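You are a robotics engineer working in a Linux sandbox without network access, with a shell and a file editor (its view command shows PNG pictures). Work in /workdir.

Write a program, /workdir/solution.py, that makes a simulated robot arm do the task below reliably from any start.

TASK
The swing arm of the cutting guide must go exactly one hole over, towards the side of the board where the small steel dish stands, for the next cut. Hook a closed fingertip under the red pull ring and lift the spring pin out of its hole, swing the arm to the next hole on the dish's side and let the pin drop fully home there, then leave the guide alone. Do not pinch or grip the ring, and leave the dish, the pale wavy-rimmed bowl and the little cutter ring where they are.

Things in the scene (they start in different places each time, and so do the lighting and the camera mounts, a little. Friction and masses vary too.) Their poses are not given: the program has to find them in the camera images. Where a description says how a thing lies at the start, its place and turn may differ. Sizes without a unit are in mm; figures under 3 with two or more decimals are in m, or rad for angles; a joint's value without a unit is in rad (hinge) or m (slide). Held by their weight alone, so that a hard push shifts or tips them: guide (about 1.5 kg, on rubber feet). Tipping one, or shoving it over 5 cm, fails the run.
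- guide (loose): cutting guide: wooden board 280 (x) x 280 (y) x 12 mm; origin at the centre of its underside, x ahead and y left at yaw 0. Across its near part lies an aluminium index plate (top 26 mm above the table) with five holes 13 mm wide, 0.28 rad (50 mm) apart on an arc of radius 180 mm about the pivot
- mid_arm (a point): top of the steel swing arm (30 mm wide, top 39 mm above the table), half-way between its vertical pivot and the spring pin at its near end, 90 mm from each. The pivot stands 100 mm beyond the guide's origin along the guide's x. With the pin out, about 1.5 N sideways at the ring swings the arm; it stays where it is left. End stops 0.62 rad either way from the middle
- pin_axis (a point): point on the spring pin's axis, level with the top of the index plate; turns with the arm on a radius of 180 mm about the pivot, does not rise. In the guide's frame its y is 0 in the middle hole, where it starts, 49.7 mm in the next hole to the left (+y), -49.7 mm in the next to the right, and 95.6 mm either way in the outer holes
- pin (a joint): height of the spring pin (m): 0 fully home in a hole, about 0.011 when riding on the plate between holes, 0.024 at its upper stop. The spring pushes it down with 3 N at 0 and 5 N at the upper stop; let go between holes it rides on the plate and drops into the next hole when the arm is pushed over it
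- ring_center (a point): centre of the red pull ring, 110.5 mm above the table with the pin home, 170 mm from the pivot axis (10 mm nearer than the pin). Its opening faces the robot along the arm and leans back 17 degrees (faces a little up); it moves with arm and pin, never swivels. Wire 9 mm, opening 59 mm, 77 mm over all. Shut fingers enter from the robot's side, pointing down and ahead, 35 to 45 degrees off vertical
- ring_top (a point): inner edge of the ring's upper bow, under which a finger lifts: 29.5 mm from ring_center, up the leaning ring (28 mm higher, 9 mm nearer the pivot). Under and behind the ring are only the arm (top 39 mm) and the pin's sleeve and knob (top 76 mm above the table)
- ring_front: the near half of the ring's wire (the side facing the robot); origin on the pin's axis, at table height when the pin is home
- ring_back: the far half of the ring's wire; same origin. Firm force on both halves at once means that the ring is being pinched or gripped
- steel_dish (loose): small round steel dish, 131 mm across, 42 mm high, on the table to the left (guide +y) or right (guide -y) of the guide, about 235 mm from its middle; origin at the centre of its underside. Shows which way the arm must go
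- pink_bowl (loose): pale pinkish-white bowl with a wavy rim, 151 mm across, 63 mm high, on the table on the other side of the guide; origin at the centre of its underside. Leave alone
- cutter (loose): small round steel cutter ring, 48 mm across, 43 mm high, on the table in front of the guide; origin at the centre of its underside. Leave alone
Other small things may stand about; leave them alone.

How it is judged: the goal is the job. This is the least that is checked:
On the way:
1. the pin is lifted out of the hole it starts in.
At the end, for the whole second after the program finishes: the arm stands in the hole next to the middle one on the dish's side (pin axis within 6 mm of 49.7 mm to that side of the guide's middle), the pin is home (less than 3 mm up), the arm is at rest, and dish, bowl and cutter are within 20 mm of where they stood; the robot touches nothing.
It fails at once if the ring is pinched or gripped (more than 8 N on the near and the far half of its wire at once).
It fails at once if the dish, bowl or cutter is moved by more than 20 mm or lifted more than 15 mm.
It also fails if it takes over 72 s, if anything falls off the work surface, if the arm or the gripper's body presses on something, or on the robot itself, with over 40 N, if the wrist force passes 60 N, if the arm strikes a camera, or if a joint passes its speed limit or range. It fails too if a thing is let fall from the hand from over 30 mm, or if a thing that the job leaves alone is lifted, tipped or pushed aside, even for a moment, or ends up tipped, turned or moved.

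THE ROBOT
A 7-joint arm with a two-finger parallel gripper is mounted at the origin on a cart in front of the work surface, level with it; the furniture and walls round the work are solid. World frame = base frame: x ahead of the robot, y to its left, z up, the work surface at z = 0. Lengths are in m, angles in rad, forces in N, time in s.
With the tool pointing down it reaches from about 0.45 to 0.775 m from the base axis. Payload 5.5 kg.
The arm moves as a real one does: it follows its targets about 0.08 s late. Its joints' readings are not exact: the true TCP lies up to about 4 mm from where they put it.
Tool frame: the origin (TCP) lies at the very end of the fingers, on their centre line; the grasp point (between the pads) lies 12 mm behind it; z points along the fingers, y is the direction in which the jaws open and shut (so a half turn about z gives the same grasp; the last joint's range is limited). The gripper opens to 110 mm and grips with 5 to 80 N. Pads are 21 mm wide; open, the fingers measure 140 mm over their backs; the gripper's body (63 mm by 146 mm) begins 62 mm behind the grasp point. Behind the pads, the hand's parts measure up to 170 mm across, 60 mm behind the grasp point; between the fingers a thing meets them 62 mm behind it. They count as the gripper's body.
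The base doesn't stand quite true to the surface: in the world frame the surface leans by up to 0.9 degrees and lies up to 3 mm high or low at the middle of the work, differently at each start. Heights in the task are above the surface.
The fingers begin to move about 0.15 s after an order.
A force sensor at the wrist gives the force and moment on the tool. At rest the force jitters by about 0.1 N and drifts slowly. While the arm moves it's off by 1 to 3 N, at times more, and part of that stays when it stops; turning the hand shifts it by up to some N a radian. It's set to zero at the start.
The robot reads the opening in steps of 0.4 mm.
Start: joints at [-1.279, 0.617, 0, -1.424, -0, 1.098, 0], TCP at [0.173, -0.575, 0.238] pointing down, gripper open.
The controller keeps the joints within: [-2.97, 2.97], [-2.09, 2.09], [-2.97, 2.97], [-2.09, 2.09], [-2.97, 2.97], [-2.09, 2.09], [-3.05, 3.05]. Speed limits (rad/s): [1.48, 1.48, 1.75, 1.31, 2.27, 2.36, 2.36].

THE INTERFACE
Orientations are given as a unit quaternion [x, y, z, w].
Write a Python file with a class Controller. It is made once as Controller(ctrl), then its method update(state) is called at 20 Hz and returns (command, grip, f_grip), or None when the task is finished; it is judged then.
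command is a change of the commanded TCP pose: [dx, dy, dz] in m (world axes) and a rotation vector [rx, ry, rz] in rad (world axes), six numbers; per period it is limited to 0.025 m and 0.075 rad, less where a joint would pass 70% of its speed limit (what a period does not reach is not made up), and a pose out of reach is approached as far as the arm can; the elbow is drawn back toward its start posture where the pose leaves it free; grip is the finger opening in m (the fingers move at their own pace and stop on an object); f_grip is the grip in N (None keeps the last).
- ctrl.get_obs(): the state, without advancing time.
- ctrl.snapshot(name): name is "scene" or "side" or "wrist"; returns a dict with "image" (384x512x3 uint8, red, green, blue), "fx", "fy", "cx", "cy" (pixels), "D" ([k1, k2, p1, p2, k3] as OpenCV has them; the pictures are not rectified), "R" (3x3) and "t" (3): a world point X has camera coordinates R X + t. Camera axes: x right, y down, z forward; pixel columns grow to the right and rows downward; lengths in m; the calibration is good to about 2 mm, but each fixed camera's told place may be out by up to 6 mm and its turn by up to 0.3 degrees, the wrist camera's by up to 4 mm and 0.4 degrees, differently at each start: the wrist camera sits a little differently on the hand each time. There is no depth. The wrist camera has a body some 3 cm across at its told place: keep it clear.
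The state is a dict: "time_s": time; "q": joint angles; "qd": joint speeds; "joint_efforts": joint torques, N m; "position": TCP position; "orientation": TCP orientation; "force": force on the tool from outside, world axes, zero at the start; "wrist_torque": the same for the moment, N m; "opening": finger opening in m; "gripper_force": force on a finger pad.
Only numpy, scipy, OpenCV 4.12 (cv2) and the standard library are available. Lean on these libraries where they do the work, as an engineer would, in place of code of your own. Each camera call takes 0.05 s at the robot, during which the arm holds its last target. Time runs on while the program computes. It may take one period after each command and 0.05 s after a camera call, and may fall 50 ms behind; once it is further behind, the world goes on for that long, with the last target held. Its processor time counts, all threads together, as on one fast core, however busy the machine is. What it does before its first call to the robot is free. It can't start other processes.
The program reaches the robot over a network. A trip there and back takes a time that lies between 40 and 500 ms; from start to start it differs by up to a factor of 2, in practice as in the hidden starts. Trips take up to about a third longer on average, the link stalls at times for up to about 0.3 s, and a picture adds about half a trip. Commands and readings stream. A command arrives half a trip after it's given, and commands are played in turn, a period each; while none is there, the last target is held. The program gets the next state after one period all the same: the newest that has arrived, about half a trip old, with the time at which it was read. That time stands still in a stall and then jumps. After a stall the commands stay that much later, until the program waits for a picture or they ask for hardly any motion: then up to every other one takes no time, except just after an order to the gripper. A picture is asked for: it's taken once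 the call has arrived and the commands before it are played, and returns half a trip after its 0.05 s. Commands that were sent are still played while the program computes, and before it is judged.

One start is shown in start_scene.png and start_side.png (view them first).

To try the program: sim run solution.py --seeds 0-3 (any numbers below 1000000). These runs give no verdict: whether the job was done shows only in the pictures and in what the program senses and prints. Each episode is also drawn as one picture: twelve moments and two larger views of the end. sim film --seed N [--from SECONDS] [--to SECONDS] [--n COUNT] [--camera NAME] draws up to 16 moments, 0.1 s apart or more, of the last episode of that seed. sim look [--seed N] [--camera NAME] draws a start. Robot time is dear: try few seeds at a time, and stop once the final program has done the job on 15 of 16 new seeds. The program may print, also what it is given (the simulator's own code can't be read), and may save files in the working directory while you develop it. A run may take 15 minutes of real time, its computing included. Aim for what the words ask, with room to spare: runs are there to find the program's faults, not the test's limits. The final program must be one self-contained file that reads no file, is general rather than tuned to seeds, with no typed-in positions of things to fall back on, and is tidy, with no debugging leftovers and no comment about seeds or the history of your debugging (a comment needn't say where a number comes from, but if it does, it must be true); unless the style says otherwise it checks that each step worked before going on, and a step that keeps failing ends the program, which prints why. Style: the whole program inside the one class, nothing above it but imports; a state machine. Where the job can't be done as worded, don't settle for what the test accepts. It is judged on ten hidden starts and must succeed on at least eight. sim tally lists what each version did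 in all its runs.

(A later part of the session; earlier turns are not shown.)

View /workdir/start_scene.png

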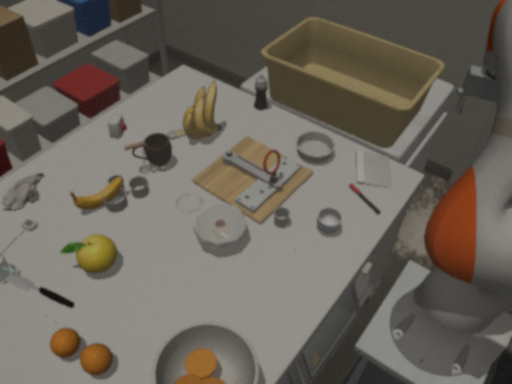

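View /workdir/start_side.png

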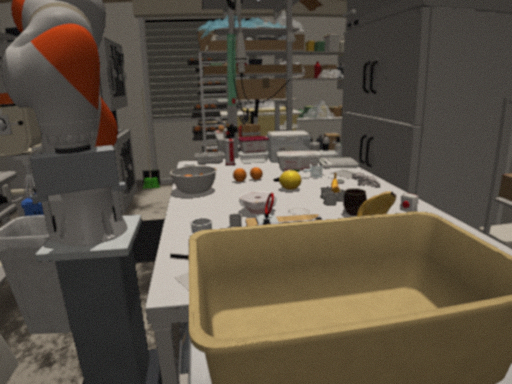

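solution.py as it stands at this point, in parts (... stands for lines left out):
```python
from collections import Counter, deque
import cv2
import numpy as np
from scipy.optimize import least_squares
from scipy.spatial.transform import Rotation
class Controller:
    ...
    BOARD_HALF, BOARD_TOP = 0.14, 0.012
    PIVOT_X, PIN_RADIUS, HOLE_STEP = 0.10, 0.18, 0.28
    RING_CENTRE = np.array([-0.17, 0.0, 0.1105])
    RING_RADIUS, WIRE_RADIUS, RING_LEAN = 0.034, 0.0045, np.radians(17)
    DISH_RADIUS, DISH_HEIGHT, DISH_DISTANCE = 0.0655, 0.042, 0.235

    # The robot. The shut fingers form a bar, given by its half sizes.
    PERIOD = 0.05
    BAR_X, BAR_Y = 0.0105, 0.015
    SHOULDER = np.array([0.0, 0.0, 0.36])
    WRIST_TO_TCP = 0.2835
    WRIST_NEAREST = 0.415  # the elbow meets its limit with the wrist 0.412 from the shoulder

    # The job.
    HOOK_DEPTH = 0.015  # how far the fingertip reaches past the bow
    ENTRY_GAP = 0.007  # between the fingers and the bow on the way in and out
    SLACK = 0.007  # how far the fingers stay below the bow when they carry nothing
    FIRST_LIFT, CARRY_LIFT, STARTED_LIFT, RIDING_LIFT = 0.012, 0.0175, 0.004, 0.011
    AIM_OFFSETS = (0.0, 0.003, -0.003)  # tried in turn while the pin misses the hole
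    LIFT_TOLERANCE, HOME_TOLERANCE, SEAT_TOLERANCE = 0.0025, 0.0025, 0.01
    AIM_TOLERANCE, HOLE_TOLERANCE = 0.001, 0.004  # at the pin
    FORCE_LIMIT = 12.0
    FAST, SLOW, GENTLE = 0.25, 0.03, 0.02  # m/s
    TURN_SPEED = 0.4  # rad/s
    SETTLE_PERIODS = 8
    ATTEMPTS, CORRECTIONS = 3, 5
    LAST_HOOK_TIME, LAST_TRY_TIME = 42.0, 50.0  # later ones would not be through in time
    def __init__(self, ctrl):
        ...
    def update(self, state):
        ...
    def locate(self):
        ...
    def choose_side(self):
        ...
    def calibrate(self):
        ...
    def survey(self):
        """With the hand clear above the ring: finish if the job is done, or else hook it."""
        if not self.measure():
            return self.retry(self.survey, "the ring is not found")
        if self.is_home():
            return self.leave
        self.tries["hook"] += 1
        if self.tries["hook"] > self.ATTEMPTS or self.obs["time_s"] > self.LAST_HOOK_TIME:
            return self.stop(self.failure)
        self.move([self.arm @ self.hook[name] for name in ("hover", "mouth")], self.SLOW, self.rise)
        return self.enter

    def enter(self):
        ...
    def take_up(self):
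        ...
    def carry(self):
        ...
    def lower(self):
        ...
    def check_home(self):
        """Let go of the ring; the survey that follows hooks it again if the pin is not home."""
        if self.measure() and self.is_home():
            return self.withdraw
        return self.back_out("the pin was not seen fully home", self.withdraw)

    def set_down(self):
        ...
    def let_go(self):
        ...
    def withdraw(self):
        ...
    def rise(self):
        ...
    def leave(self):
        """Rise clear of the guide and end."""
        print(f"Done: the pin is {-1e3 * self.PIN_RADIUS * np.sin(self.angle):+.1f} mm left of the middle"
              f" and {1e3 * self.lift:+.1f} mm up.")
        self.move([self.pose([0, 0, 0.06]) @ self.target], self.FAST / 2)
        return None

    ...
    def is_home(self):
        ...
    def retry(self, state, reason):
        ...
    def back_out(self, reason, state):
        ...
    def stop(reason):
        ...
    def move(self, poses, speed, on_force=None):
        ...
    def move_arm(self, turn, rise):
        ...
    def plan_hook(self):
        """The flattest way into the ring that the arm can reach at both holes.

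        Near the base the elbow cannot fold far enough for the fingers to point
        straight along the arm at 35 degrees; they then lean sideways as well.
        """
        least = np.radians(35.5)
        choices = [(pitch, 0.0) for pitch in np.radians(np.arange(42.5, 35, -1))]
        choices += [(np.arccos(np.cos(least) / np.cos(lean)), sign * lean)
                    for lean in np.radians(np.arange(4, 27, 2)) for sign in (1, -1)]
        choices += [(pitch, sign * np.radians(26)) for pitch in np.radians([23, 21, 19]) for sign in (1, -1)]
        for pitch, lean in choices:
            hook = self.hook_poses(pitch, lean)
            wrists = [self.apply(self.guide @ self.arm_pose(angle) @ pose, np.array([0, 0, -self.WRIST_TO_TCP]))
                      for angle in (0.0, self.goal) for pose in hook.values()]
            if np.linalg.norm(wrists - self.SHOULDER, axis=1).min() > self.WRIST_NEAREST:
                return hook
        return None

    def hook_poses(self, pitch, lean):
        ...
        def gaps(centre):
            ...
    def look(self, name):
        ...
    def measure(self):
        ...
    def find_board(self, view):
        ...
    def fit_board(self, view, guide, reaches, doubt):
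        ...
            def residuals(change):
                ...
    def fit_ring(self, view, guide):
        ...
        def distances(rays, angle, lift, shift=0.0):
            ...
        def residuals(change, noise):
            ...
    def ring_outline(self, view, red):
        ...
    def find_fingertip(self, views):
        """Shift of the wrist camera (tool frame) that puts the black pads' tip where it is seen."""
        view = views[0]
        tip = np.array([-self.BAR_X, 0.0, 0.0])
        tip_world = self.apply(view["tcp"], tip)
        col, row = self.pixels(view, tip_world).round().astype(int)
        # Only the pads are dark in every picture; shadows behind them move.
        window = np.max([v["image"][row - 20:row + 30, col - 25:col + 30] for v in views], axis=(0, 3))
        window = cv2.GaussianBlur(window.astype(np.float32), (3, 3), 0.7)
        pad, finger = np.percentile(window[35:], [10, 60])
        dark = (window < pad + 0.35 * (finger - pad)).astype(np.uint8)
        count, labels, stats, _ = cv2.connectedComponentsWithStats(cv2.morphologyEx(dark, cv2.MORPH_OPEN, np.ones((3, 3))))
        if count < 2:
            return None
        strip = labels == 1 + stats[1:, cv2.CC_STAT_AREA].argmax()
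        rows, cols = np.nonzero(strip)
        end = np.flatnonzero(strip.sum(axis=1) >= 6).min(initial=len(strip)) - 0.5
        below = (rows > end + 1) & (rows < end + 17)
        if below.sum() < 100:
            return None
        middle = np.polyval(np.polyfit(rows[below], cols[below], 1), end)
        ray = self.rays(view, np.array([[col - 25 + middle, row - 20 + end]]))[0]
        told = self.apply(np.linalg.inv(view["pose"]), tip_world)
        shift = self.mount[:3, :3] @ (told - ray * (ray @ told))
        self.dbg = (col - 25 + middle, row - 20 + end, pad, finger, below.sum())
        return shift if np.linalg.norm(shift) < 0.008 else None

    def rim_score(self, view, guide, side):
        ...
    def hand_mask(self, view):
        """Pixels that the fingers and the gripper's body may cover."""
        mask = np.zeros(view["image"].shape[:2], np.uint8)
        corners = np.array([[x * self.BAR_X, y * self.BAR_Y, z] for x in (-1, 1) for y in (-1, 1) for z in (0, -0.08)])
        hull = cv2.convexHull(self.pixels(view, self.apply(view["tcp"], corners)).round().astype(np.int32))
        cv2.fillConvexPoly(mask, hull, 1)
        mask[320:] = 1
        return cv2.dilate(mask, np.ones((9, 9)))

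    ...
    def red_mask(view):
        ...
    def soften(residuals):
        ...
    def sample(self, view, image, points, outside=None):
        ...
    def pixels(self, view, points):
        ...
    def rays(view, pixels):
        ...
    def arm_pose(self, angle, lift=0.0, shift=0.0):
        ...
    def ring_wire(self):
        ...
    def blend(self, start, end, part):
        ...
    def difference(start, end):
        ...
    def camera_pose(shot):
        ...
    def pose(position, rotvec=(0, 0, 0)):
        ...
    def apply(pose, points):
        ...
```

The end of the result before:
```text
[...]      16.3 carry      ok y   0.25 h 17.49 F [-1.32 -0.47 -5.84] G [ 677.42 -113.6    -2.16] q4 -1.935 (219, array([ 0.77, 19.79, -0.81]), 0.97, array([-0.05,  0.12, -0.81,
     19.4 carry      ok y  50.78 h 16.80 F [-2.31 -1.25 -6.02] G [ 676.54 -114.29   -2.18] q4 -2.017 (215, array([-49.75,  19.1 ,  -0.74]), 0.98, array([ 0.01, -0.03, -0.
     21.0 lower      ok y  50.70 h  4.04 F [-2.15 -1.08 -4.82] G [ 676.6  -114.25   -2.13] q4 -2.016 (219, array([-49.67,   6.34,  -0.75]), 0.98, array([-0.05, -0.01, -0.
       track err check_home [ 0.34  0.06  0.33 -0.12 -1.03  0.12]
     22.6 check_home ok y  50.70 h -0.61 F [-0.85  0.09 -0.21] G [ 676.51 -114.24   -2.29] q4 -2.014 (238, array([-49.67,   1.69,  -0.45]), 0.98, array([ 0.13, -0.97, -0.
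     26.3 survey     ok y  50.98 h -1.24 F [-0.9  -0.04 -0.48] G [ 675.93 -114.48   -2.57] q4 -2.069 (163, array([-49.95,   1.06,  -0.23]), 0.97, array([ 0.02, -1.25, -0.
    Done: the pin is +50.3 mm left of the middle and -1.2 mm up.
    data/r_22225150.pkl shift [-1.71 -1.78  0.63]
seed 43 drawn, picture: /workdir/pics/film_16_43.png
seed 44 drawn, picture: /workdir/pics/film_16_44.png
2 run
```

```bash
cd /workdir; sed -i 's/WRIST_NEAREST = 0.415/WRIST_NEAREST = 0.417/' solution.py; cat > dev/stress.py <<'E'
import sys; sys.path.insert(0,'.')
import pickle,numpy as np,glob,cv2
from solution import Controller as C
np.set_printoptions(precision=2,suppress=True,linewidth=200,legacy='1.25')
rng=np.random.default_rng(0)
def run(d,fn):
    c=C.__new__(C); c.zero=None; V=[dict(v,image=fn(v['image'])) for v in d['views']]
    G=c.find_board(V[0]); top=V[1]; G=c.fit_board(top,G,(.03,.01,.005),.02); c.guide=G
    sc=np.array([[c.rim_score(v,G,s) for s in(1,-1)] for v in V[:2]]); c.mount=d['told']
    sh=c.find_fingertip([V[2],top]); out=[]
    for v in V[3:]:
        c.look=lambda n:v; out.append([c.angle*180,c.lift*1e3] if c.measure() else [np.nan]*2)
    return sc[:,0]-sc[:,1],sh*1e3 if sh is not None else np.full(3,np.nan),np.array(out)
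for f in sorted(glob.glob('data/r_*')):
    d=pickle.load(open(f,'rb')); b=run(d,lambda i:i); print(f,b[0],b[1])
    for gain,gam,off in[(.55,1,0),(1.5,1,0),(1,.8,0),(1,1.2,0),(.9,1,18)]:
        cast=rng.uniform(.88,1.12,3)
        fn=lambda i:np.clip(255*(i/255*gain*cast)**gam+off+rng.normal(0,2.5,i.shape),0,255).astype('u1')
        r=run(d,fn); e=abs(r[2]-b[2]); print('   ',gain,gam,off,r[0],r[1]-b[1],'fails',np.isnan(e[:,0]).sum(),np.nanmax(e,0))
E
python3 dev/stress.py 2>&1
```

```text
data/r_22161944.pkl [0.42 0.48] [ 0.64  0.28 -0.27]
    0.55 1 0 [0.44 0.48] [0. 0. 0.] fails 0 [0.36 0.13]
    1.5 1 0 [0.43 0.48] [0. 0. 0.] fails 0 [0.12 0.3 ]
    1 0.8 0 [0.41 0.48] [-0.   -0.02 -0.  ] fails 0 [0.11 0.3 ]
    1 1.2 0 [0.43 0.48] [0.   0.06 0.01] fails 0 [0.16 0.34]
    0.9 1 18 [0.42 0.48] [0. 0. 0.] fails 0 [0.11 0.13]
data/r_22167002.pkl [-0.44 -0.42] [-0.34 -1.04  0.02]
    0.55 1 0 [-0.43 -0.43] [0.   0.05 0.01] fails 0 [0.25 0.18]
    1.5 1 0 [-0.44 -0.43] [0. 0. 0.] fails 0 [0.12 0.2 ]
    1 0.8 0 [-0.42 -0.43] [0.   0.08 0.01] fails 0 [0.21 0.48]
    1 1.2 0 [-0.44 -0.43] [-0.   -0.06 -0.01] fails 0 [0.28 0.24]
    0.9 1 18 [-0.41 -0.43] [0.   0.03 0.  ] fails 0 [0.23 0.14]
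data/r_22179560.pkl [-0.44 -0.42] [-0.34 -0.98  0.02]
    0.55 1 0 [-0.4  -0.42] [-0.   -0.02 -0.  ] fails 0 [0.16 0.42]
    1.5 1 0 [-0.44 -0.43] [0.   0.03 0.  ] fails 0 [0.25 0.28]
    1 0.8 0 [-0.41 -0.43] [0.   0.02 0.  ] fails 0 [0.07 0.42]
    1 1.2 0 [-0.44 -0.42] [-0.01 -0.14 -0.02] fails 0 [0.16 0.47]
    0.9 1 18 [-0.43 -0.42] [-0.   -0.02 -0.  ] fails 0 [0.34 0.36]
data/r_22185256.pkl [-0.4  -0.44] [-0.24  0.7   0.23]
    0.55 1 0 [-0.39 -0.45] [0.   0.06 0.01] fails 0 [0.2  0.23]
    1.5 1 0 [-0.4  -0.43] [0.   0.04 0.01] fails 0 [0.36 0.93]
    1 0.8 0 [-0.39 -0.45] [0.   0.03 0.  ] fails 0 [0.15 0.24]
    1 1.2 0 [-0.4  -0.43] [0.01 0.1  0.01] fails 0 [0.21 0.65]
    0.9 1 18 [-0.38 -0.45] [-0.   -0.01 -0.  ] fails 0 [0.24 0.28]
data/r_22194972.pkl [0.46 0.43] [-1.65 -0.65  0.75]
    0.55 1 0 [0.46 0.45] [0. 0. 0.] fails 0 [0.24 0.48]
    1.5 1 0 [0.46 0.42] [0. 0. 0.] fails 0 [0.16 0.27]
    1 0.8 0 [0.44 0.43] [-0.01 -0.09 -0.01] fails 0 [0.25 0.27]
    1 1.2 0 [0.46 0.43] [-0.   -0.06 -0.01] fails 0 [0.32 0.27]
    0.9 1 18 [0.44 0.43] [-0.   -0.02 -0.  ] fails 0 [0.3  0.24]
data/r_22211520.pkl [0.46 0.43] [-1.65 -0.65  0.75]
    0.55 1 0 [0.43 0.44] [-0.   -0.05 -0.01] fails 0 [0.28 0.33]
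    1.5 1 0 [0.46 0.43] [0. 0. 0.] fails 0 [0.23 0.24]
    1 0.8 0 [0.43 0.42] [-0.   -0.08 -0.01] fails 0 [0.27 0.29]
    1 1.2 0 [0.47 0.42] [0.   0.03 0.  ] fails 0 [0.18 0.23]
    0.9 1 18 [0.44 0.42] [0. 0. 0.] fails 0 [0.16 0.2 ]
data/r_22218425.pkl [-0.43 -0.52] [-0.67  0.92  0.49]
    0.55 1 0 [-0.42 -0.51] [-0.   -0.04 -0.01] fails 0 [0.3 0.2]
    1.5 1 0 [-0.42 -0.51] [0.   0.01 0.  ] fails 0 [0.46 0.24]
    1 0.8 0 [-0.42 -0.51] [0. 0. 0.] fails 0 [0.2  0.18]
    1 1.2 0 [-0.42 -0.52] [0. 0. 0.] fails 0 [0.13 0.43]
    0.9 1 18 [-0.42 -0.5 ] [0.   0.01 0.  ] fails 0 [0.24 0.61]
data/r_22219085.pkl [0.29 0.4 ] [-1.25 -1.45  0.43]
    0.55 1 0 [0.27 0.41] [-0.   -0.08 -0.01] fails 0 [0.2  0.31]
    1.5 1 0 [0.29 0.41] [0.   0.04 0.  ] fails 0 [0.35 0.52]
    1 0.8 0 [0.28 0.41] [0.   0.02 0.  ] fails 0 [0.21 0.39]
    1 1.2 0 [0.29 0.41] [-0.01 -0.11 -0.01] fails 0 [0.12 0.28]
    0.9 1 18 [0.29 0.41] [-0.01 -0.12 -0.01] fails 0 [0.54 0.41]
data/r_22225150.pkl [0.51 0.49] [-1.71 -1.78  0.63]
    0.55 1 0 [0.52 0.49] [0.   0.01 0.  ] fails 0 [0.33 0.35]
    1.5 1 0 [0.52 0.48] [0.   0.04 0.  ] fails 0 [0.11 0.29]
    1 0.8 0 [0.51 0.49] [-0.   -0.02 -0.  ] fails 0 [0.23 0.26]
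    1 1.2 0 [0.52 0.48] [0.   0.08 0.01] fails 0 [0.14 0.28]
    0.9 1 18 [0.52 0.5 ] [0.   0.04 0.  ] fails 0 [0.2  0.31]
data/r_22225269.pkl [-0.34 -0.45] [ 2.03  0.68 -0.86]
    0.55 1 0 [-0.32 -0.44] [-0.   -0.04 -0.01] fails 0 [0.5  0.23]
    1.5 1 0 [-0.34 -0.45] [0.   0.01 0.  ] fails 0 [0.14 0.21]
    1 0.8 0 [-0.33 -0.46] [-0.01 -0.1  -0.01] fails 0 [0.18 0.28]
    1 1.2 0 [-0.35 -0.45] [-0.   -0.02 -0.  ] fails 0 [0.07 0.17]
    0.9 1 18 [-0.34 -0.45] [-0.   -0.05 -0.01] fails 0 [0.09 0.36]
```

```bash
cd /workdir; sed -i '/self\.dbg/d' solution.py; python3 - <<'E'
s=open('solution.py').read()
def rep(a,b):
    global s
    assert s.count(a)==1,a
    s=s.replace(a,b)
rep('''        """Let go of the ring; the survey''','''        """Check the pin and let go; the survey''')
rep("hooks it again if the pin is not home.","hooks the ring again if need be.")
rep('''        count, labels, stats, _ = cv2.connectedComponentsWithStats(cv2.morphologyEx(dark, cv2.MORPH_OPEN, np.ones((3, 3))))
''','''        dark = cv2.morphologyEx(dark, cv2.MORPH_OPEN, np.ones((3, 3)))
        count, labels, stats, _ = cv2.connectedComponentsWithStats(dark)
''')
rep('''        choices += [(pitch, sign * np.radians(26))''','''        # Nearer still, only a steeper hand reaches the ring.
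        choices += [(pitch, sign * np.radians(26))''')
rep("mask[320:] = 1","mask[self.BODY_ROW:] = 1")
rep("    SHOULDER =","    BODY_ROW = 320  # the gripper's body fills the wrist picture below this row\n    SHOULDER =")
rep('''print(f"Done: the pin is {-1e3 * self.PIN_RADIUS * np.sin(self.angle):+.1f} mm left of the middle"
              f" and {1e3 * self.lift:+.1f} mm up.")''','''print(f"Done: the pin is at y = {-1e3 * self.PIN_RADIUS * np.sin(self.angle):+.1f} mm,"
              f" height {1e3 * self.lift:+.1f} mm.")''')
rep('''        self.tries["hook"] += 1
''','''        self.tries["hook"] += 1
''')
open('solution.py','w').write(s)
E
cat solution.py; awk 'length>120' solution.py
```

```bash
cd /workdir; sim run solution.py --seeds 1000-1003
```

```text
from collections import Counter, deque

import cv2
import numpy as np
from scipy.optimize import least_squares
from scipy.spatial.transform import Rotation


class Controller:
    """Moves the cutting guide's swing arm one hole towards the steel dish.

    A state machine: a state looks, decides, queues a motion and names the next
    state, which runs when that motion has been played.

    Poses are 4x4 matrices. The arm's frame has its origin under the pivot and x
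    from the pin to the pivot. `angle` is its turn against the board (negative
    with the pin on the left) and `lift` is the height of the pin.
    """

    # The guide and its neighbours (m, rad).
    BOARD_HALF, BOARD_TOP = 0.14, 0.012
    PIVOT_X, PIN_RADIUS, HOLE_STEP = 0.10, 0.18, 0.28
    RING_CENTRE = np.array([-0.17, 0.0, 0.1105])
    RING_RADIUS, WIRE_RADIUS, RING_LEAN = 0.034, 0.0045, np.radians(17)
    DISH_RADIUS, DISH_HEIGHT, DISH_DISTANCE = 0.0655, 0.042, 0.235

    # The robot. The shut fingers form a bar, given by its half sizes.
    PERIOD = 0.05
    BAR_X, BAR_Y = 0.0105, 0.015
    BODY_ROW = 320  # the gripper's body fills the wrist picture below this row
    SHOULDER = np.array([0.0, 0.0, 0.36])
    WRIST_TO_TCP = 0.2835
    WRIST_NEAREST = 0.417  # the elbow meets its limit with the wrist 0.412 from the shoulder

    # The job.
    HOOK_DEPTH = 0.015  # how far the fingertip reaches past the bow
    ENTRY_GAP = 0.007  # between the fingers and the bow on the way in and out
    SLACK = 0.007  # how far the fingers stay below the bow when they carry nothing
    FIRST_LIFT, CARRY_LIFT, STARTED_LIFT, RIDING_LIFT = 0.012, 0.0175, 0.004, 0.011
    AIM_OFFSETS = (0.0, 0.003, -0.003)  # tried in turn while the pin misses the hole
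    LIFT_TOLERANCE, HOME_TOLERANCE, SEAT_TOLERANCE = 0.0025, 0.0025, 0.01
    AIM_TOLERANCE, HOLE_TOLERANCE = 0.001, 0.004  # at the pin
    FORCE_LIMIT = 12.0
    FAST, SLOW, GENTLE = 0.25, 0.03, 0.02  # m/s
    TURN_SPEED = 0.4  # rad/s
    SETTLE_PERIODS = 8
    ATTEMPTS, CORRECTIONS = 3, 5
    LAST_HOOK_TIME, LAST_TRY_TIME = 42.0, 50.0  # later ones would not be through in time

    def __init__(self, ctrl):
        self.ctrl = ctrl
        self.state = self.locate
        self.tries = Counter()
        self.path = deque()  # poses still to be commanded, one per period
        self.on_force = None  # the state to go to if the motion meets too much force
        self.obs = ctrl.get_obs()
        self.rest_force = np.zeros(3)
        self.target = self.pose(self.obs["position"], Rotation.from_quat(self.obs["orientation"]).as_rotvec())
        self.told_mount = np.linalg.inv(self.target) @ self.camera_pose(ctrl.snapshot("wrist"))
        self.mount = self.told_mount.copy()  # wrist camera in the tool's frame
        self.scene_view = self.top_view = None
        self.guide = self.arm = None  # world poses; the arm's is raised with the pin
        self.angle = self.lift = 0.0
        self.zero = None  # what the ring reads with the pin home in the middle hole
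        self.goal = None  # the arm's angle at the wanted hole
        self.hook = None  # the hand's poses in the arm's frame
        self.failure = "the pin is not home in the wanted hole"

    def update(self, state):
        self.obs = state
        if self.path and self.on_force and np.linalg.norm(state["force"] - self.rest_force) > self.FORCE_LIMIT:
            self.path = deque([self.target] * self.SETTLE_PERIODS)
            self.state = self.back_out("the hand met too much force", self.on_force)
            self.on_force = None
        while not self.path:
            if self.state is None:
                return None
            self.on_force = None
            self.state = self.state()
        pose = self.path.popleft()
        command = self.difference(self.target, pose)
        self.target = pose
        return command, 0.0, None

    # ------------------------------------------------------------------ states

    def locate(self):
        """Find the guide in the scene camera and bring the wrist camera over it."""
        self.scene_view = self.look("scene")
        self.guide = self.find_board(self.scene_view)
        if self.guide is None:
            return self.retry(self.locate, "the guide is not in the scene picture")
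        above = self.guide @ self.pose([-0.04, 0, 0.30], [0, np.pi - 0.3, 0])
        raised = self.pose([0, 0, 0.1]) @ self.target
        # Swing round the base at height instead of cutting the corner.
        arc = [self.blend(raised, above, part) for part in np.linspace(0, 1, 21)]
        for pose, radius in zip(arc, np.linspace(np.hypot(*raised[:2, 3]), np.hypot(*above[:2, 3]), len(arc))):
            pose[:2, 3] *= radius / np.hypot(*pose[:2, 3])
        self.move([raised], self.FAST / 2)
        self.move(arc, self.FAST)
        return self.choose_side

    def choose_side(self):
        """Measure the guide from above, tell the dish from the bowl and plan the hook."""
        self.top_view = self.look("wrist")
        guide = self.fit_board(self.top_view, self.guide, (0.03, 0.01, 0.005), 0.02)
        if guide is None:
            return self.retry(self.choose_side, "the board's edges are not found")
        self.guide = guide
        left, right = (np.mean([self.rim_score(view, guide, side) for view in (self.scene_view, self.top_view)])
                       for side in (1, -1))
        if abs(left - right) < 0.1:
            return self.retry(self.choose_side, "the dish cannot be told from the bowl")
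        self.goal = -np.sign(left - right) * self.HOLE_STEP
        self.hook = self.plan_hook()
        if self.hook is None:
            return self.stop("the ring is out of reach")
        tilt = np.degrees(np.arccos(-self.hook["seat"][2, 2]))
        print(f"Dish on the {'left' if left > right else 'right'}; fingers {tilt:.0f} degrees off vertical.")
        self.move([guide @ self.arm_pose(0.0) @ self.hook["hover"]], self.FAST / 2)
        return self.calibrate

    def calibrate(self):
        """Correct the wrist camera's place on the hand by where it sees the fingertip."""
        shift = self.find_fingertip([self.look("wrist"), self.top_view])
        if shift is None:
            return self.retry(self.calibrate, "the shut fingertips are not seen")
        self.mount[:3, 3] += shift
        return self.survey

    def survey(self):
        """With the hand clear above the ring: finish if the job is done, or else hook it."""
        if not self.measure():
            return self.retry(self.survey, "the ring is not found")
        if self.is_home():
            return self.leave
        self.tries["hook"] += 1
        if self.tries["hook"] > self.ATTEMPTS or self.obs["time_s"] > self.LAST_HOOK_TIME:
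            return self.stop(self.failure)
        self.move([self.arm @ self.hook[name] for name in ("hover", "mouth")], self.SLOW, self.rise)
        return self.enter

    def enter(self):
        """Aim again from close by, and slide the fingertip under the bow."""
        if not self.measure():
            return self.back_out("the ring was lost from view", self.rise)
        self.move([self.arm @ self.hook[name] for name in ("mouth", "inside", "slack")], self.SLOW, self.rise)
        return self.take_up

    def take_up(self):
        """Rise far enough to have the ring on the finger, well short of the pin's stop."""
        if not self.measure():
            return self.back_out("the ring was lost from view", self.withdraw)
        self.tries["lift"] = self.tries["aim"] = 0
        rise = max(self.FIRST_LIFT - self.lift, 0.003)
        self.move([self.pose([0, 0, rise]) @ self.arm @ self.hook["seat"]], self.GENTLE, self.set_down)
        return self.carry

    def carry(self):
        """Bring the pin to its carrying height, then over the wanted hole, and start it in."""
        if not self.measure():
            return self.back_out("the ring was lost from view", self.set_down)
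        off_seat = np.linalg.norm((self.arm @ self.hook["seat"] - self.target)[:3, 3])
        if self.lift < self.HOME_TOLERANCE or off_seat > self.SEAT_TOLERANCE:
            return self.back_out("the ring is not on the finger", self.set_down)
        rise = self.CARRY_LIFT - self.lift
        turn = self.goal + self.AIM_OFFSETS[self.tries["miss"]] / self.PIN_RADIUS - self.angle
        if abs(rise) > self.LIFT_TOLERANCE:
            step, turn = "lift", 0.0
        elif abs(turn) * self.PIN_RADIUS > self.AIM_TOLERANCE:
            step = "aim"
        else:
            self.move_arm(0.0, self.STARTED_LIFT - self.lift)
            return self.lower
        self.tries[step] += 1
        if self.tries[step] > self.CORRECTIONS:
            return self.back_out("the arm does not follow the finger", self.set_down)
        self.move_arm(turn, rise)
        return self.carry

    def lower(self):
        """If the pin has found the hole, let it down all the way; if not, aim beside the last try."""
        if not self.measure():
            return self.back_out("the ring was lost from view", self.set_down)
        if self.lift < (self.STARTED_LIFT + self.RIDING_LIFT) / 2:
            self.move_arm(0.0, -self.STARTED_LIFT - self.SLACK)
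            return self.check_home
        if self.tries["miss"] + 1 == len(self.AIM_OFFSETS) or self.obs["time_s"] > self.LAST_TRY_TIME:
            return self.back_out("the pin does not find the hole", self.withdraw)
        print("The pin rests on the plate; aiming again.")
        self.tries["miss"] += 1
        return self.take_up

    def check_home(self):
        """Check the pin and let go; the survey that follows hooks the ring again if need be."""
        if self.measure() and self.is_home():
            return self.withdraw
        return self.back_out("the pin was not seen fully home", self.withdraw)

    def set_down(self):
        """After a fault while carrying: take the ring's weight off the finger where it is."""
        in_guide = np.linalg.inv(self.guide) @ self.target @ np.linalg.inv(self.hook["seat"])
        in_guide[2, 3] = self.zero[1]
        self.arm = self.guide @ in_guide
        self.move([self.arm @ self.hook["seat"]], self.GENTLE)
        return self.let_go

    def let_go(self):
        """See where the ring came to rest, which may be on the plate, before leaving it."""
        self.measure()
        return self.withdraw

    def withdraw(self):
        """Take the finger out of the ring the way it came in."""
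        self.move([self.arm @ self.hook["inside"]], self.SLOW)
        return self.rise

    def rise(self):
        """Draw the fingers back along their length and up to where the ring is in full view."""
        self.move([self.arm @ self.hook[name] for name in ("mouth", "hover")], self.SLOW)
        return self.survey

    def leave(self):
        """Rise clear of the guide and end."""
        print(f"Done: the pin is at y = {-1e3 * self.PIN_RADIUS * np.sin(self.angle):+.1f} mm,"
              f" height {1e3 * self.lift:+.1f} mm.")
        self.move([self.pose([0, 0, 0.06]) @ self.target], self.FAST / 2)
        return None

    # ------------------------------------------------------ checks and failures

    def is_home(self):
        return (abs(self.goal - self.angle) * self.PIN_RADIUS < self.HOLE_TOLERANCE
                and self.lift < self.HOME_TOLERANCE)

    def retry(self, state, reason):
        self.tries[reason] += 1
        return state if self.tries[reason] < self.ATTEMPTS else self.stop(reason)

    def back_out(self, reason, state):
        print(f"Backing out: {reason}.")
        self.failure = reason
        return state

    @staticmethod
    def stop(reason):
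        print(f"Giving up: {reason}.")
        return None

    # ------------------------------------------------------------------ motion

    def move(self, poses, speed, on_force=None):
        """Queue a motion through the poses that starts and ends smoothly, and a rest."""
        poses = [self.path[-1] if self.path else self.target] + poses
        steps = np.array([self.difference(a, b) for a, b in zip(poses, poses[1:])])
        times = np.maximum(np.linalg.norm(steps[:, :3], axis=1) / speed,
                           np.linalg.norm(steps[:, 3:], axis=1) / self.TURN_SPEED)
        times = np.r_[0.0, np.cumsum(times + 1e-6)]
        phase = np.linspace(0, 1, int(times[-1] / self.PERIOD) + 6)[1:]
        for place in np.interp(times[-1] * phase ** 2 * (3 - 2 * phase), times, np.arange(len(poses))):
            leg = min(int(place), len(steps) - 1)
            self.path.append(self.blend(poses[leg], poses[leg + 1], place - leg))
        self.path.extend([poses[-1]] * self.SETTLE_PERIODS)
        self.on_force, self.rest_force = on_force, self.obs["force"]

    def move_arm(self, turn, rise):
        """Move the hand as if it were part of the ring: about the pivot, and up or down."""
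        hold = np.linalg.inv(self.arm) @ self.target
        self.move([self.arm @ self.pose([0, 0, part * rise], [0, 0, part * turn]) @ hold
                   for part in np.linspace(0.1, 1, 10)], self.GENTLE, self.set_down)

    def plan_hook(self):
        """The flattest way into the ring that the arm can reach at both holes.

        Near the base the elbow cannot fold far enough for the fingers to point
        straight along the arm at 35 degrees; they then lean sideways as well.
        """
        least = np.radians(35.5)
        choices = [(pitch, 0.0) for pitch in np.radians(np.arange(42.5, 35, -1))]
        choices += [(np.arccos(np.cos(least) / np.cos(lean)), sign * lean)
                    for lean in np.radians(np.arange(4, 27, 2)) for sign in (1, -1)]
        # Nearer still, only a steeper hand reaches the ring.
        choices += [(pitch, sign * np.radians(26)) for pitch in np.radians([23, 21, 19]) for sign in (1, -1)]
        for pitch, lean in choices:
            hook = self.hook_poses(pitch, lean)
            wrists = [self.apply(self.guide @ self.arm_pose(angle) @ pose, np.array([0, 0, -self.WRIST_TO_TCP]))
                      for angle in (0.0, self.goal) for pose in hook.values()]
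            if np.linalg.norm(wrists - self.SHOULDER, axis=1).min() > self.WRIST_NEAREST:
                return hook
        return None

    def hook_poses(self, pitch, lean):
        """The hand's poses, in the arm's frame, from above the ring to seated under its bow."""
        turn = self.pose([0, 0, 0], [0, np.pi - pitch, 0]) @ self.pose([0, 0, 0], [lean, 0, 0])
        wire = self.ring_wire() @ turn[:3, :3]
        edges = np.array([[-self.BAR_X, -self.BAR_Y], [-self.BAR_X, self.BAR_Y]])

        def gaps(centre):
            return np.linalg.norm(wire[:, None, :2] - centre - edges, axis=2) - self.WIRE_RADIUS

        # Seated, both upper edges of the fingers touch the wire from inside.
        guess = wire[wire[:, 0].argmin(), :2] + [0.02, 0]
        centre = least_squares(lambda centre: 1e3 * gaps(centre).min(axis=0), guess).x
        touch = wire[gaps(centre).argmin(axis=0), 2]
        seat = turn @ self.pose([*centre, touch.max() + self.HOOK_DEPTH])
        inside = seat @ self.pose([self.ENTRY_GAP, 0, 0])
        mouth = inside @ self.pose([0, 0, touch.min() - touch.max() - self.HOOK_DEPTH - 0.008])
        return {"hover": self.pose([0, 0, 0.035]) @ mouth, "mouth": mouth, "inside": inside,
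                "slack": self.pose([0, 0, -self.SLACK]) @ seat, "seat": seat}

    # ------------------------------------------------------------------ vision

    def look(self, name):
        """Take a picture. It waits for the arm, so a wrist picture also tells where the hand is."""
        shot = self.ctrl.snapshot(name)
        view = {"image": shot["image"], "D": np.array(shot["D"]), "pose": self.camera_pose(shot),
                "K": np.array([[shot["fx"], 0, shot["cx"]], [0, shot["fy"], shot["cy"]], [0, 0, 1]])}
        if name == "wrist":
            self.target = view["tcp"] = view["pose"] @ np.linalg.inv(self.told_mount)
            view["pose"] = view["tcp"] @ self.mount
        return view

    def measure(self):
        """Update the poses of guide and arm, the angle and the lift from a wrist picture."""
        view = self.look("wrist")
        guide = self.fit_board(view, self.guide, (0.012, 0.005), 0.0005)
        ring = None if guide is None else self.fit_ring(view, guide)
        if ring is None:
            return False
        if self.zero is None:
            self.zero = ring
        self.guide, self.arm = guide, guide @ self.arm_pose(*ring)
        self.angle, self.lift = (ring - self.zero)[:2]
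        return True

    def find_board(self, view):
        """Rough pose of the guide: the best square of wood in a top view of the table."""
        cell = 0.005
        x, y = np.meshgrid(np.arange(0.3, 1.0, cell), np.arange(-0.45, 0.45, cell), indexing="ij")
        top = self.sample(view, view["image"], np.dstack([x, y, np.full_like(x, self.BOARD_TOP)]))
        top = np.log(top + 4.0)
        top -= np.median(top, axis=(0, 1))
        warmth, yellow = top[..., 0] - top[..., 2], top[..., 1] - top[..., 2]
        wood = (warmth > 0.15) & (yellow > 0.15 * warmth) & (yellow < 1.1 * warmth)
        u, v = np.mgrid[-48:49, -48:49] * cell
        best = (0.0, None)
        for yaw in np.arange(-0.75, 0.76, 0.03):
            c, s = np.cos(yaw), np.sin(yaw)
            size = np.maximum(abs(c * u + s * v), abs(c * v - s * u))
            square = 2.0 * (size < self.BOARD_HALF) - (size < self.BOARD_HALF + 0.03)
            score = cv2.filter2D(wood.astype(np.float32), -1, square, borderType=cv2.BORDER_CONSTANT)
            i = np.unravel_index(score.argmax(), score.shape)
            if score[i] > best[0]:
                best = (score[i], self.pose([x[i], y[i], 0], [0, 0, yaw]))
        covered = best[0] * (cell / (2 * self.BOARD_HALF)) ** 2
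        return best[1] if covered > 0.3 else None

    def fit_board(self, view, guide, reaches, doubt):
        """Refine the guide's pose on the board's edges, searching `reaches` (m) around them.

        `doubt` (m) is how well its height is known already; this settles the fit
        in close views that show only two of the edges.
        """
        image = view["image"].astype(np.float32) + 4.0
        warmth = np.log(image[..., 0] / image[..., 2])
        is_hidden = (self.hand_mask(view) | cv2.dilate(self.red_mask(view), np.ones((7, 7)))).astype(np.float32)
        along = np.linspace(-0.13, 0.13, 53)
        outward = np.repeat([[1.0, 0, 0], [0, 1, 0], [-1, 0, 0], [0, -1, 0]], len(along), axis=0)
        rim = (self.BOARD_HALF * outward + np.tile(along, 4)[:, None] * np.cross([0, 0, 1], outward)
               + [0, 0, self.BOARD_TOP])
        eye = view["pose"][:3, 3]
        start, change = guide, np.zeros(6)
        for reach in reaches:
            steps = np.linspace(-reach, reach, 61)
            lines = self.apply(guide, rim[:, None] + steps[:, None] * outward[:, None])
            profile = self.sample(view, warmth, lines)
            width = max(1, round(0.0015 / (steps[1] - steps[0])))
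            fall = profile[:, :-2 * width] - profile[:, 2 * width:]
            peak = fall.argmax(axis=1)
            near_peak = abs(np.arange(fall.shape[1]) - peak[:, None]) <= width
            weight = np.maximum(fall - 0.5 * fall.max(axis=1, keepdims=True), 0) * near_peak + 1e-9
            offset = weight @ steps[width:-width] / weight.sum(axis=1)
            valid = (fall.max(axis=1) > 0.2) & ~self.sample(view, is_hidden, lines, outside=1).any(axis=1)
            # Both directions must be seen: a far or near edge, and a left or right one.
            if valid.reshape(2, 2, -1).sum(axis=(0, 2)).min() < 12:
                return None
            rays = self.apply(guide, rim + offset[:, None] * outward)[valid] - eye

            def residuals(change):
                to_guide = np.linalg.inv(start @ self.pose(change[:3], change[3:]))
                origin, direction = self.apply(to_guide, eye), rays @ to_guide[:3, :3].T
                hits = origin + direction * (self.BOARD_TOP - origin[2]) / direction[:, 2:]
                miss = (hits * outward[valid]).sum(axis=1) - self.BOARD_HALF
                return np.r_[self.soften(miss / (0.1 * reach)), change[2] / doubt, change[3:5] * self.BOARD_HALF / doubt]

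            fit = least_squares(residuals, change, x_scale=0.01, ftol=1e-5)
            change = fit.x
            guide = start @ self.pose(change[:3], change[3:])
        return guide if np.mean(abs(fit.fun) < 1.3) > 0.7 else None

    def fit_ring(self, view, guide):
        """The ring's angle, lift and shift along the arm: roughly by its area, finely by its outline."""
        to_camera = np.linalg.inv(view["pose"]) @ guide
        wire = self.ring_wire()

        def distances(rays, angle, lift, shift=0.0):
            """How far each ray passes from the wire's middle line."""
            points = self.apply(to_camera @ self.arm_pose(angle, lift, shift), wire)
            squares = (points ** 2).sum(axis=1) - (rays @ points.T) ** 2
            return np.sqrt(np.maximum(squares.min(axis=1), 1e-12))

        red = self.red_mask(view)
        area = np.argwhere(red)[::10, ::-1]
        if len(area) < 40:
            return None
        area = self.rays(view, area)
        angle = min(np.arange(-0.62, 0.63, 0.02), key=lambda a: np.minimum(distances(area, a, 0.012), 0.01).mean())
        area = area[distances(area, angle, 0.012) < 0.02]
        outline = self.ring_outline(view, red)
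        if len(area) < 40 or len(outline) < 80:
            return None
        rough = least_squares(lambda state: distances(area, *state) / self.WIRE_RADIUS, [angle, 0.012], ftol=1e-4).x
        outline = self.rays(view, outline[::2])
        outline = outline[distances(outline, *rough) < 0.01]

        def residuals(change, noise):
            """The last unknown is how much too thick the wire appears."""
            miss = distances(outline, *(rough + change[:2]), change[2]) - self.WIRE_RADIUS - change[3]
            return np.r_[self.soften(miss / noise), change[2] / 0.001, change[3] / 0.0001]

        change = np.zeros(4)
        for noise in (0.001, 0.0003):
            fit = least_squares(residuals, change, x_scale=[0.005, 0.001, 0.001, 0.0002], ftol=1e-5, args=(noise,))
            change = fit.x
        ring = np.r_[rough, 0.0] + change[:3]
        is_possible = -0.008 < ring[1] < 0.032 and abs(ring[2]) < 0.004
        return ring if is_possible and len(outline) > 40 and np.mean(abs(fit.fun) < 1.3) > 0.65 else None

    def ring_outline(self, view, red):
        """Points (column, row) where the picture passes half-way from red to its background."""
        green = view["image"][..., 1].astype(np.float32)
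        low, high = cv2.erode(green, np.ones((5, 5))), cv2.dilate(green, np.ones((5, 5)))
        level = green - (low + high) / 2
        usable = (cv2.dilate(red, np.ones((5, 5))) > self.hand_mask(view)) & (high - low > 20)
        usable &= cv2.erode(red, np.ones((3, 3))) == 0
        points = []
        for axis, step in ((1, [1, 0]), (0, [0, 1])):
            after = np.roll(level, -1, axis)
            rows, cols = np.nonzero(usable & np.roll(usable, -1, axis) & ((level > 0) != (after > 0)))
            part = level[rows, cols] / (level[rows, cols] - after[rows, cols])
            points.append(np.c_[cols, rows] + part[:, None] * step)
        return np.vstack(points)

    def find_fingertip(self, views):
        """Shift of the wrist camera (tool frame) that puts the black pads' tip where it is seen."""
        view = views[0]
        tip = np.array([-self.BAR_X, 0.0, 0.0])
        tip_world = self.apply(view["tcp"], tip)
        col, row = self.pixels(view, tip_world).round().astype(int)
        # Only the pads are dark in every picture; shadows behind them move.
        window = np.max([v["image"][row - 20:row + 30, col - 25:col + 30] for v in views], axis=(0, 3))
        window = cv2.GaussianBlur(window.astype(np.float32), (3, 3), 0.7)
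        pad, finger = np.percentile(window[35:], [10, 60])
        dark = (window < pad + 0.35 * (finger - pad)).astype(np.uint8)
        dark = cv2.morphologyEx(dark, cv2.MORPH_OPEN, np.ones((3, 3)))
        count, labels, stats, _ = cv2.connectedComponentsWithStats(dark)
        if count < 2:
            return None
        strip = labels == 1 + stats[1:, cv2.CC_STAT_AREA].argmax()
        rows, cols = np.nonzero(strip)
        end = np.flatnonzero(strip.sum(axis=1) >= 6).min(initial=len(strip)) - 0.5
        below = (rows > end + 1) & (rows < end + 17)
        if below.sum() < 100:
            return None
        middle = np.polyval(np.polyfit(rows[below], cols[below], 1), end)
        ray = self.rays(view, np.array([[col - 25 + middle, row - 20 + end]]))[0]
        told = self.apply(np.linalg.inv(view["pose"]), tip_world)
        shift = self.mount[:3, :3] @ (told - ray * (ray @ told))
        return shift if np.linalg.norm(shift) < 0.008 else None

    def rim_score(self, view, guide, side):
        """How well a circle like the dish's rim shows on that side of the guide (0 to 1)."""
        cell = 0.002
        x, y = np.mgrid[-115:116, -70:71] * cell
        points = np.dstack([x, y + side * self.DISH_DISTANCE, np.full_like(x, self.DISH_HEIGHT)])
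        grey = np.log(view["image"].mean(axis=2) + 10.0)
        top = cv2.GaussianBlur(self.sample(view, grey, self.apply(guide, points)), (0, 0), 0.7)
        slope = np.gradient(top, axis=0) + 1j * np.gradient(top, axis=1)
        doubled = slope ** 2 / (abs(slope) ** 2 + 0.015 ** 2)
        u, v = np.mgrid[-45:46, -45:46] * cell
        band = abs(np.hypot(u, v) - self.DISH_RADIUS + 0.001) < 0.002
        circle = band * np.exp(2j * np.arctan2(v, u)) / band.sum()
        score = cv2.filter2D(doubled.real, -1, circle.real) + cv2.filter2D(doubled.imag, -1, circle.imag)
        return score[45:-45, 45:-45].max()

    def hand_mask(self, view):
        """Pixels that the fingers and the gripper's body may cover."""
        mask = np.zeros(view["image"].shape[:2], np.uint8)
        corners = np.array([[x * self.BAR_X, y * self.BAR_Y, z] for x in (-1, 1) for y in (-1, 1) for z in (0, -0.08)])
        hull = cv2.convexHull(self.pixels(view, self.apply(view["tcp"], corners)).round().astype(np.int32))
        cv2.fillConvexPoly(mask, hull, 1)
        mask[self.BODY_ROW:] = 1
        return cv2.dilate(mask, np.ones((9, 9)))

    @staticmethod
    def red_mask(view):
        red, green, blue = np.moveaxis(view["image"].astype(np.float32), 2, 0)
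        return (red > 2.2 * np.maximum(green, blue) + 6).astype(np.uint8)

    @staticmethod
    def soften(residuals):
        """Cauchy's loss on measurements alone, so that a fit's priors keep their full weight."""
        return np.sign(residuals) * np.sqrt(np.log1p(residuals ** 2))

    def sample(self, view, image, points, outside=None):
        """Values of an image at a grid of world points."""
        pixels = self.pixels(view, points).astype(np.float32)
        border = cv2.BORDER_REPLICATE if outside is None else cv2.BORDER_CONSTANT
        return cv2.remap(image.astype(np.float32), pixels, None, cv2.INTER_LINEAR,
                         borderMode=border, borderValue=outside or 0)

    def pixels(self, view, points):
        local = self.apply(np.linalg.inv(view["pose"]), points)
        pixels = cv2.projectPoints(local.reshape(-1, 3), np.zeros(3), np.zeros(3), view["K"], view["D"])[0]
        return pixels.reshape(local.shape[:-1] + (2,))

    @staticmethod
    def rays(view, pixels):
        """Unit rays through pixels, in the camera's frame."""
        flat = cv2.undistortPoints(pixels[:, None].astype(float), view["K"], view["D"])[:, 0]
        rays = np.c_[flat, np.ones(len(flat))]
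        return rays / np.linalg.norm(rays, axis=1, keepdims=True)

    # ---------------------------------------------------------------- geometry

    def arm_pose(self, angle, lift=0.0, shift=0.0):
        """The arm's frame in the guide's, raised with the pin."""
        return self.pose([self.PIVOT_X, 0, lift], [0, 0, angle]) @ self.pose([shift, 0, 0])

    def ring_wire(self):
        """Points on the middle line of the ring's wire, in the arm's frame."""
        turn = np.linspace(0, 2 * np.pi, 180, endpoint=False)[:, None]
        up = np.array([np.sin(self.RING_LEAN), 0, np.cos(self.RING_LEAN)])
        return self.RING_CENTRE + self.RING_RADIUS * (np.cos(turn) * up + np.sin(turn) * [0, 1, 0])

    def blend(self, start, end, part):
        """The pose that lies this part of the way from start to end."""
        step = part * self.difference(start, end)
        pose = self.pose([0, 0, 0], step[3:]) @ start
        pose[:3, 3] = start[:3, 3] + step[:3]
        return pose

    @staticmethod
    def difference(start, end):
        """Shift and rotation vector from one pose to another, in world axes."""
        return np.r_[end[:3, 3] - start[:3, 3], Rotation.from_matrix(end[:3, :3] @ start[:3, :3].T).as_rotvec()]

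    @staticmethod
    def camera_pose(shot):
        return np.linalg.inv(np.vstack([np.c_[shot["R"], shot["t"]], [0, 0, 0, 1]]))

    @staticmethod
    def pose(position, rotvec=(0, 0, 0)):
        matrix = np.eye(4)
        matrix[:3, :3] = cv2.Rodrigues(np.array(rotvec, float))[0]
        matrix[:3, 3] = position
        return matrix

    @staticmethod
    def apply(pose, points):
        return points @ pose[:3, :3].T + pose[:3, 3]
                return np.r_[self.soften(miss / (0.1 * reach)), change[2] / doubt, change[3:5] * self.BOARD_HALF / doubt]
```

```text
seed 1000: ran (29.63 s, 0.17 s of it while the program computed)
  peaks (forces smoothed over 0.04 s; joint_speed as a share of its limit): {'wrist_N': 6.71, 'joint_speed': 0.45}
  printed:
    Dish on the right; fingers 36 degrees off vertical.
    Done: the pin is at y = -49.9 mm, height -0.3 mm.
seed 1001: ran (29.2 s, 0.14 s of it while the program computed)
  peaks (forces smoothed over 0.04 s; joint_speed as a share of its limit): {'wrist_N': 6.5, 'joint_speed': 0.48}
  printed:
    Dish on the right; fingers 36 degrees off vertical.
    Done: the pin is at y = -49.6 mm, height -0.3 mm.
seed 1002: ran (29.76 s, 0.14 s of it while the program computed)
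  peaks (forces smoothed over 0.04 s; joint_speed as a share of its limit): {'wrist_N': 6.26, 'joint_speed': 0.48}
  printed:
    Dish on the right; fingers 33 degrees off vertical.
    Done: the pin is at y = -48.9 mm, height -1.1 mm.
seed 1003: ran (28.07 s, 0.11 s of it while the program computed)
  peaks (forces smoothed over 0.04 s; joint_speed as a share of its limit): {'wrist_N': 6.05, 'joint_speed': 0.42}
  printed:
    Dish on the left; fingers 37 degrees off vertical.
    Done: the pin is at y = +50.3 mm, height -1.3 mm.
seed 1000 drawn, picture: /workdir/pics/film_20_1000.png
seed 1001 drawn, picture: /workdir/pics/film_20_1001.png
seed 1002 drawn, picture: /workdir/pics/film_20_1002.png
seed 1003 drawn, picture: /workdir/pics/film_20_1003.png
4 run
```

View /workdir/pics/film_20_1002.png

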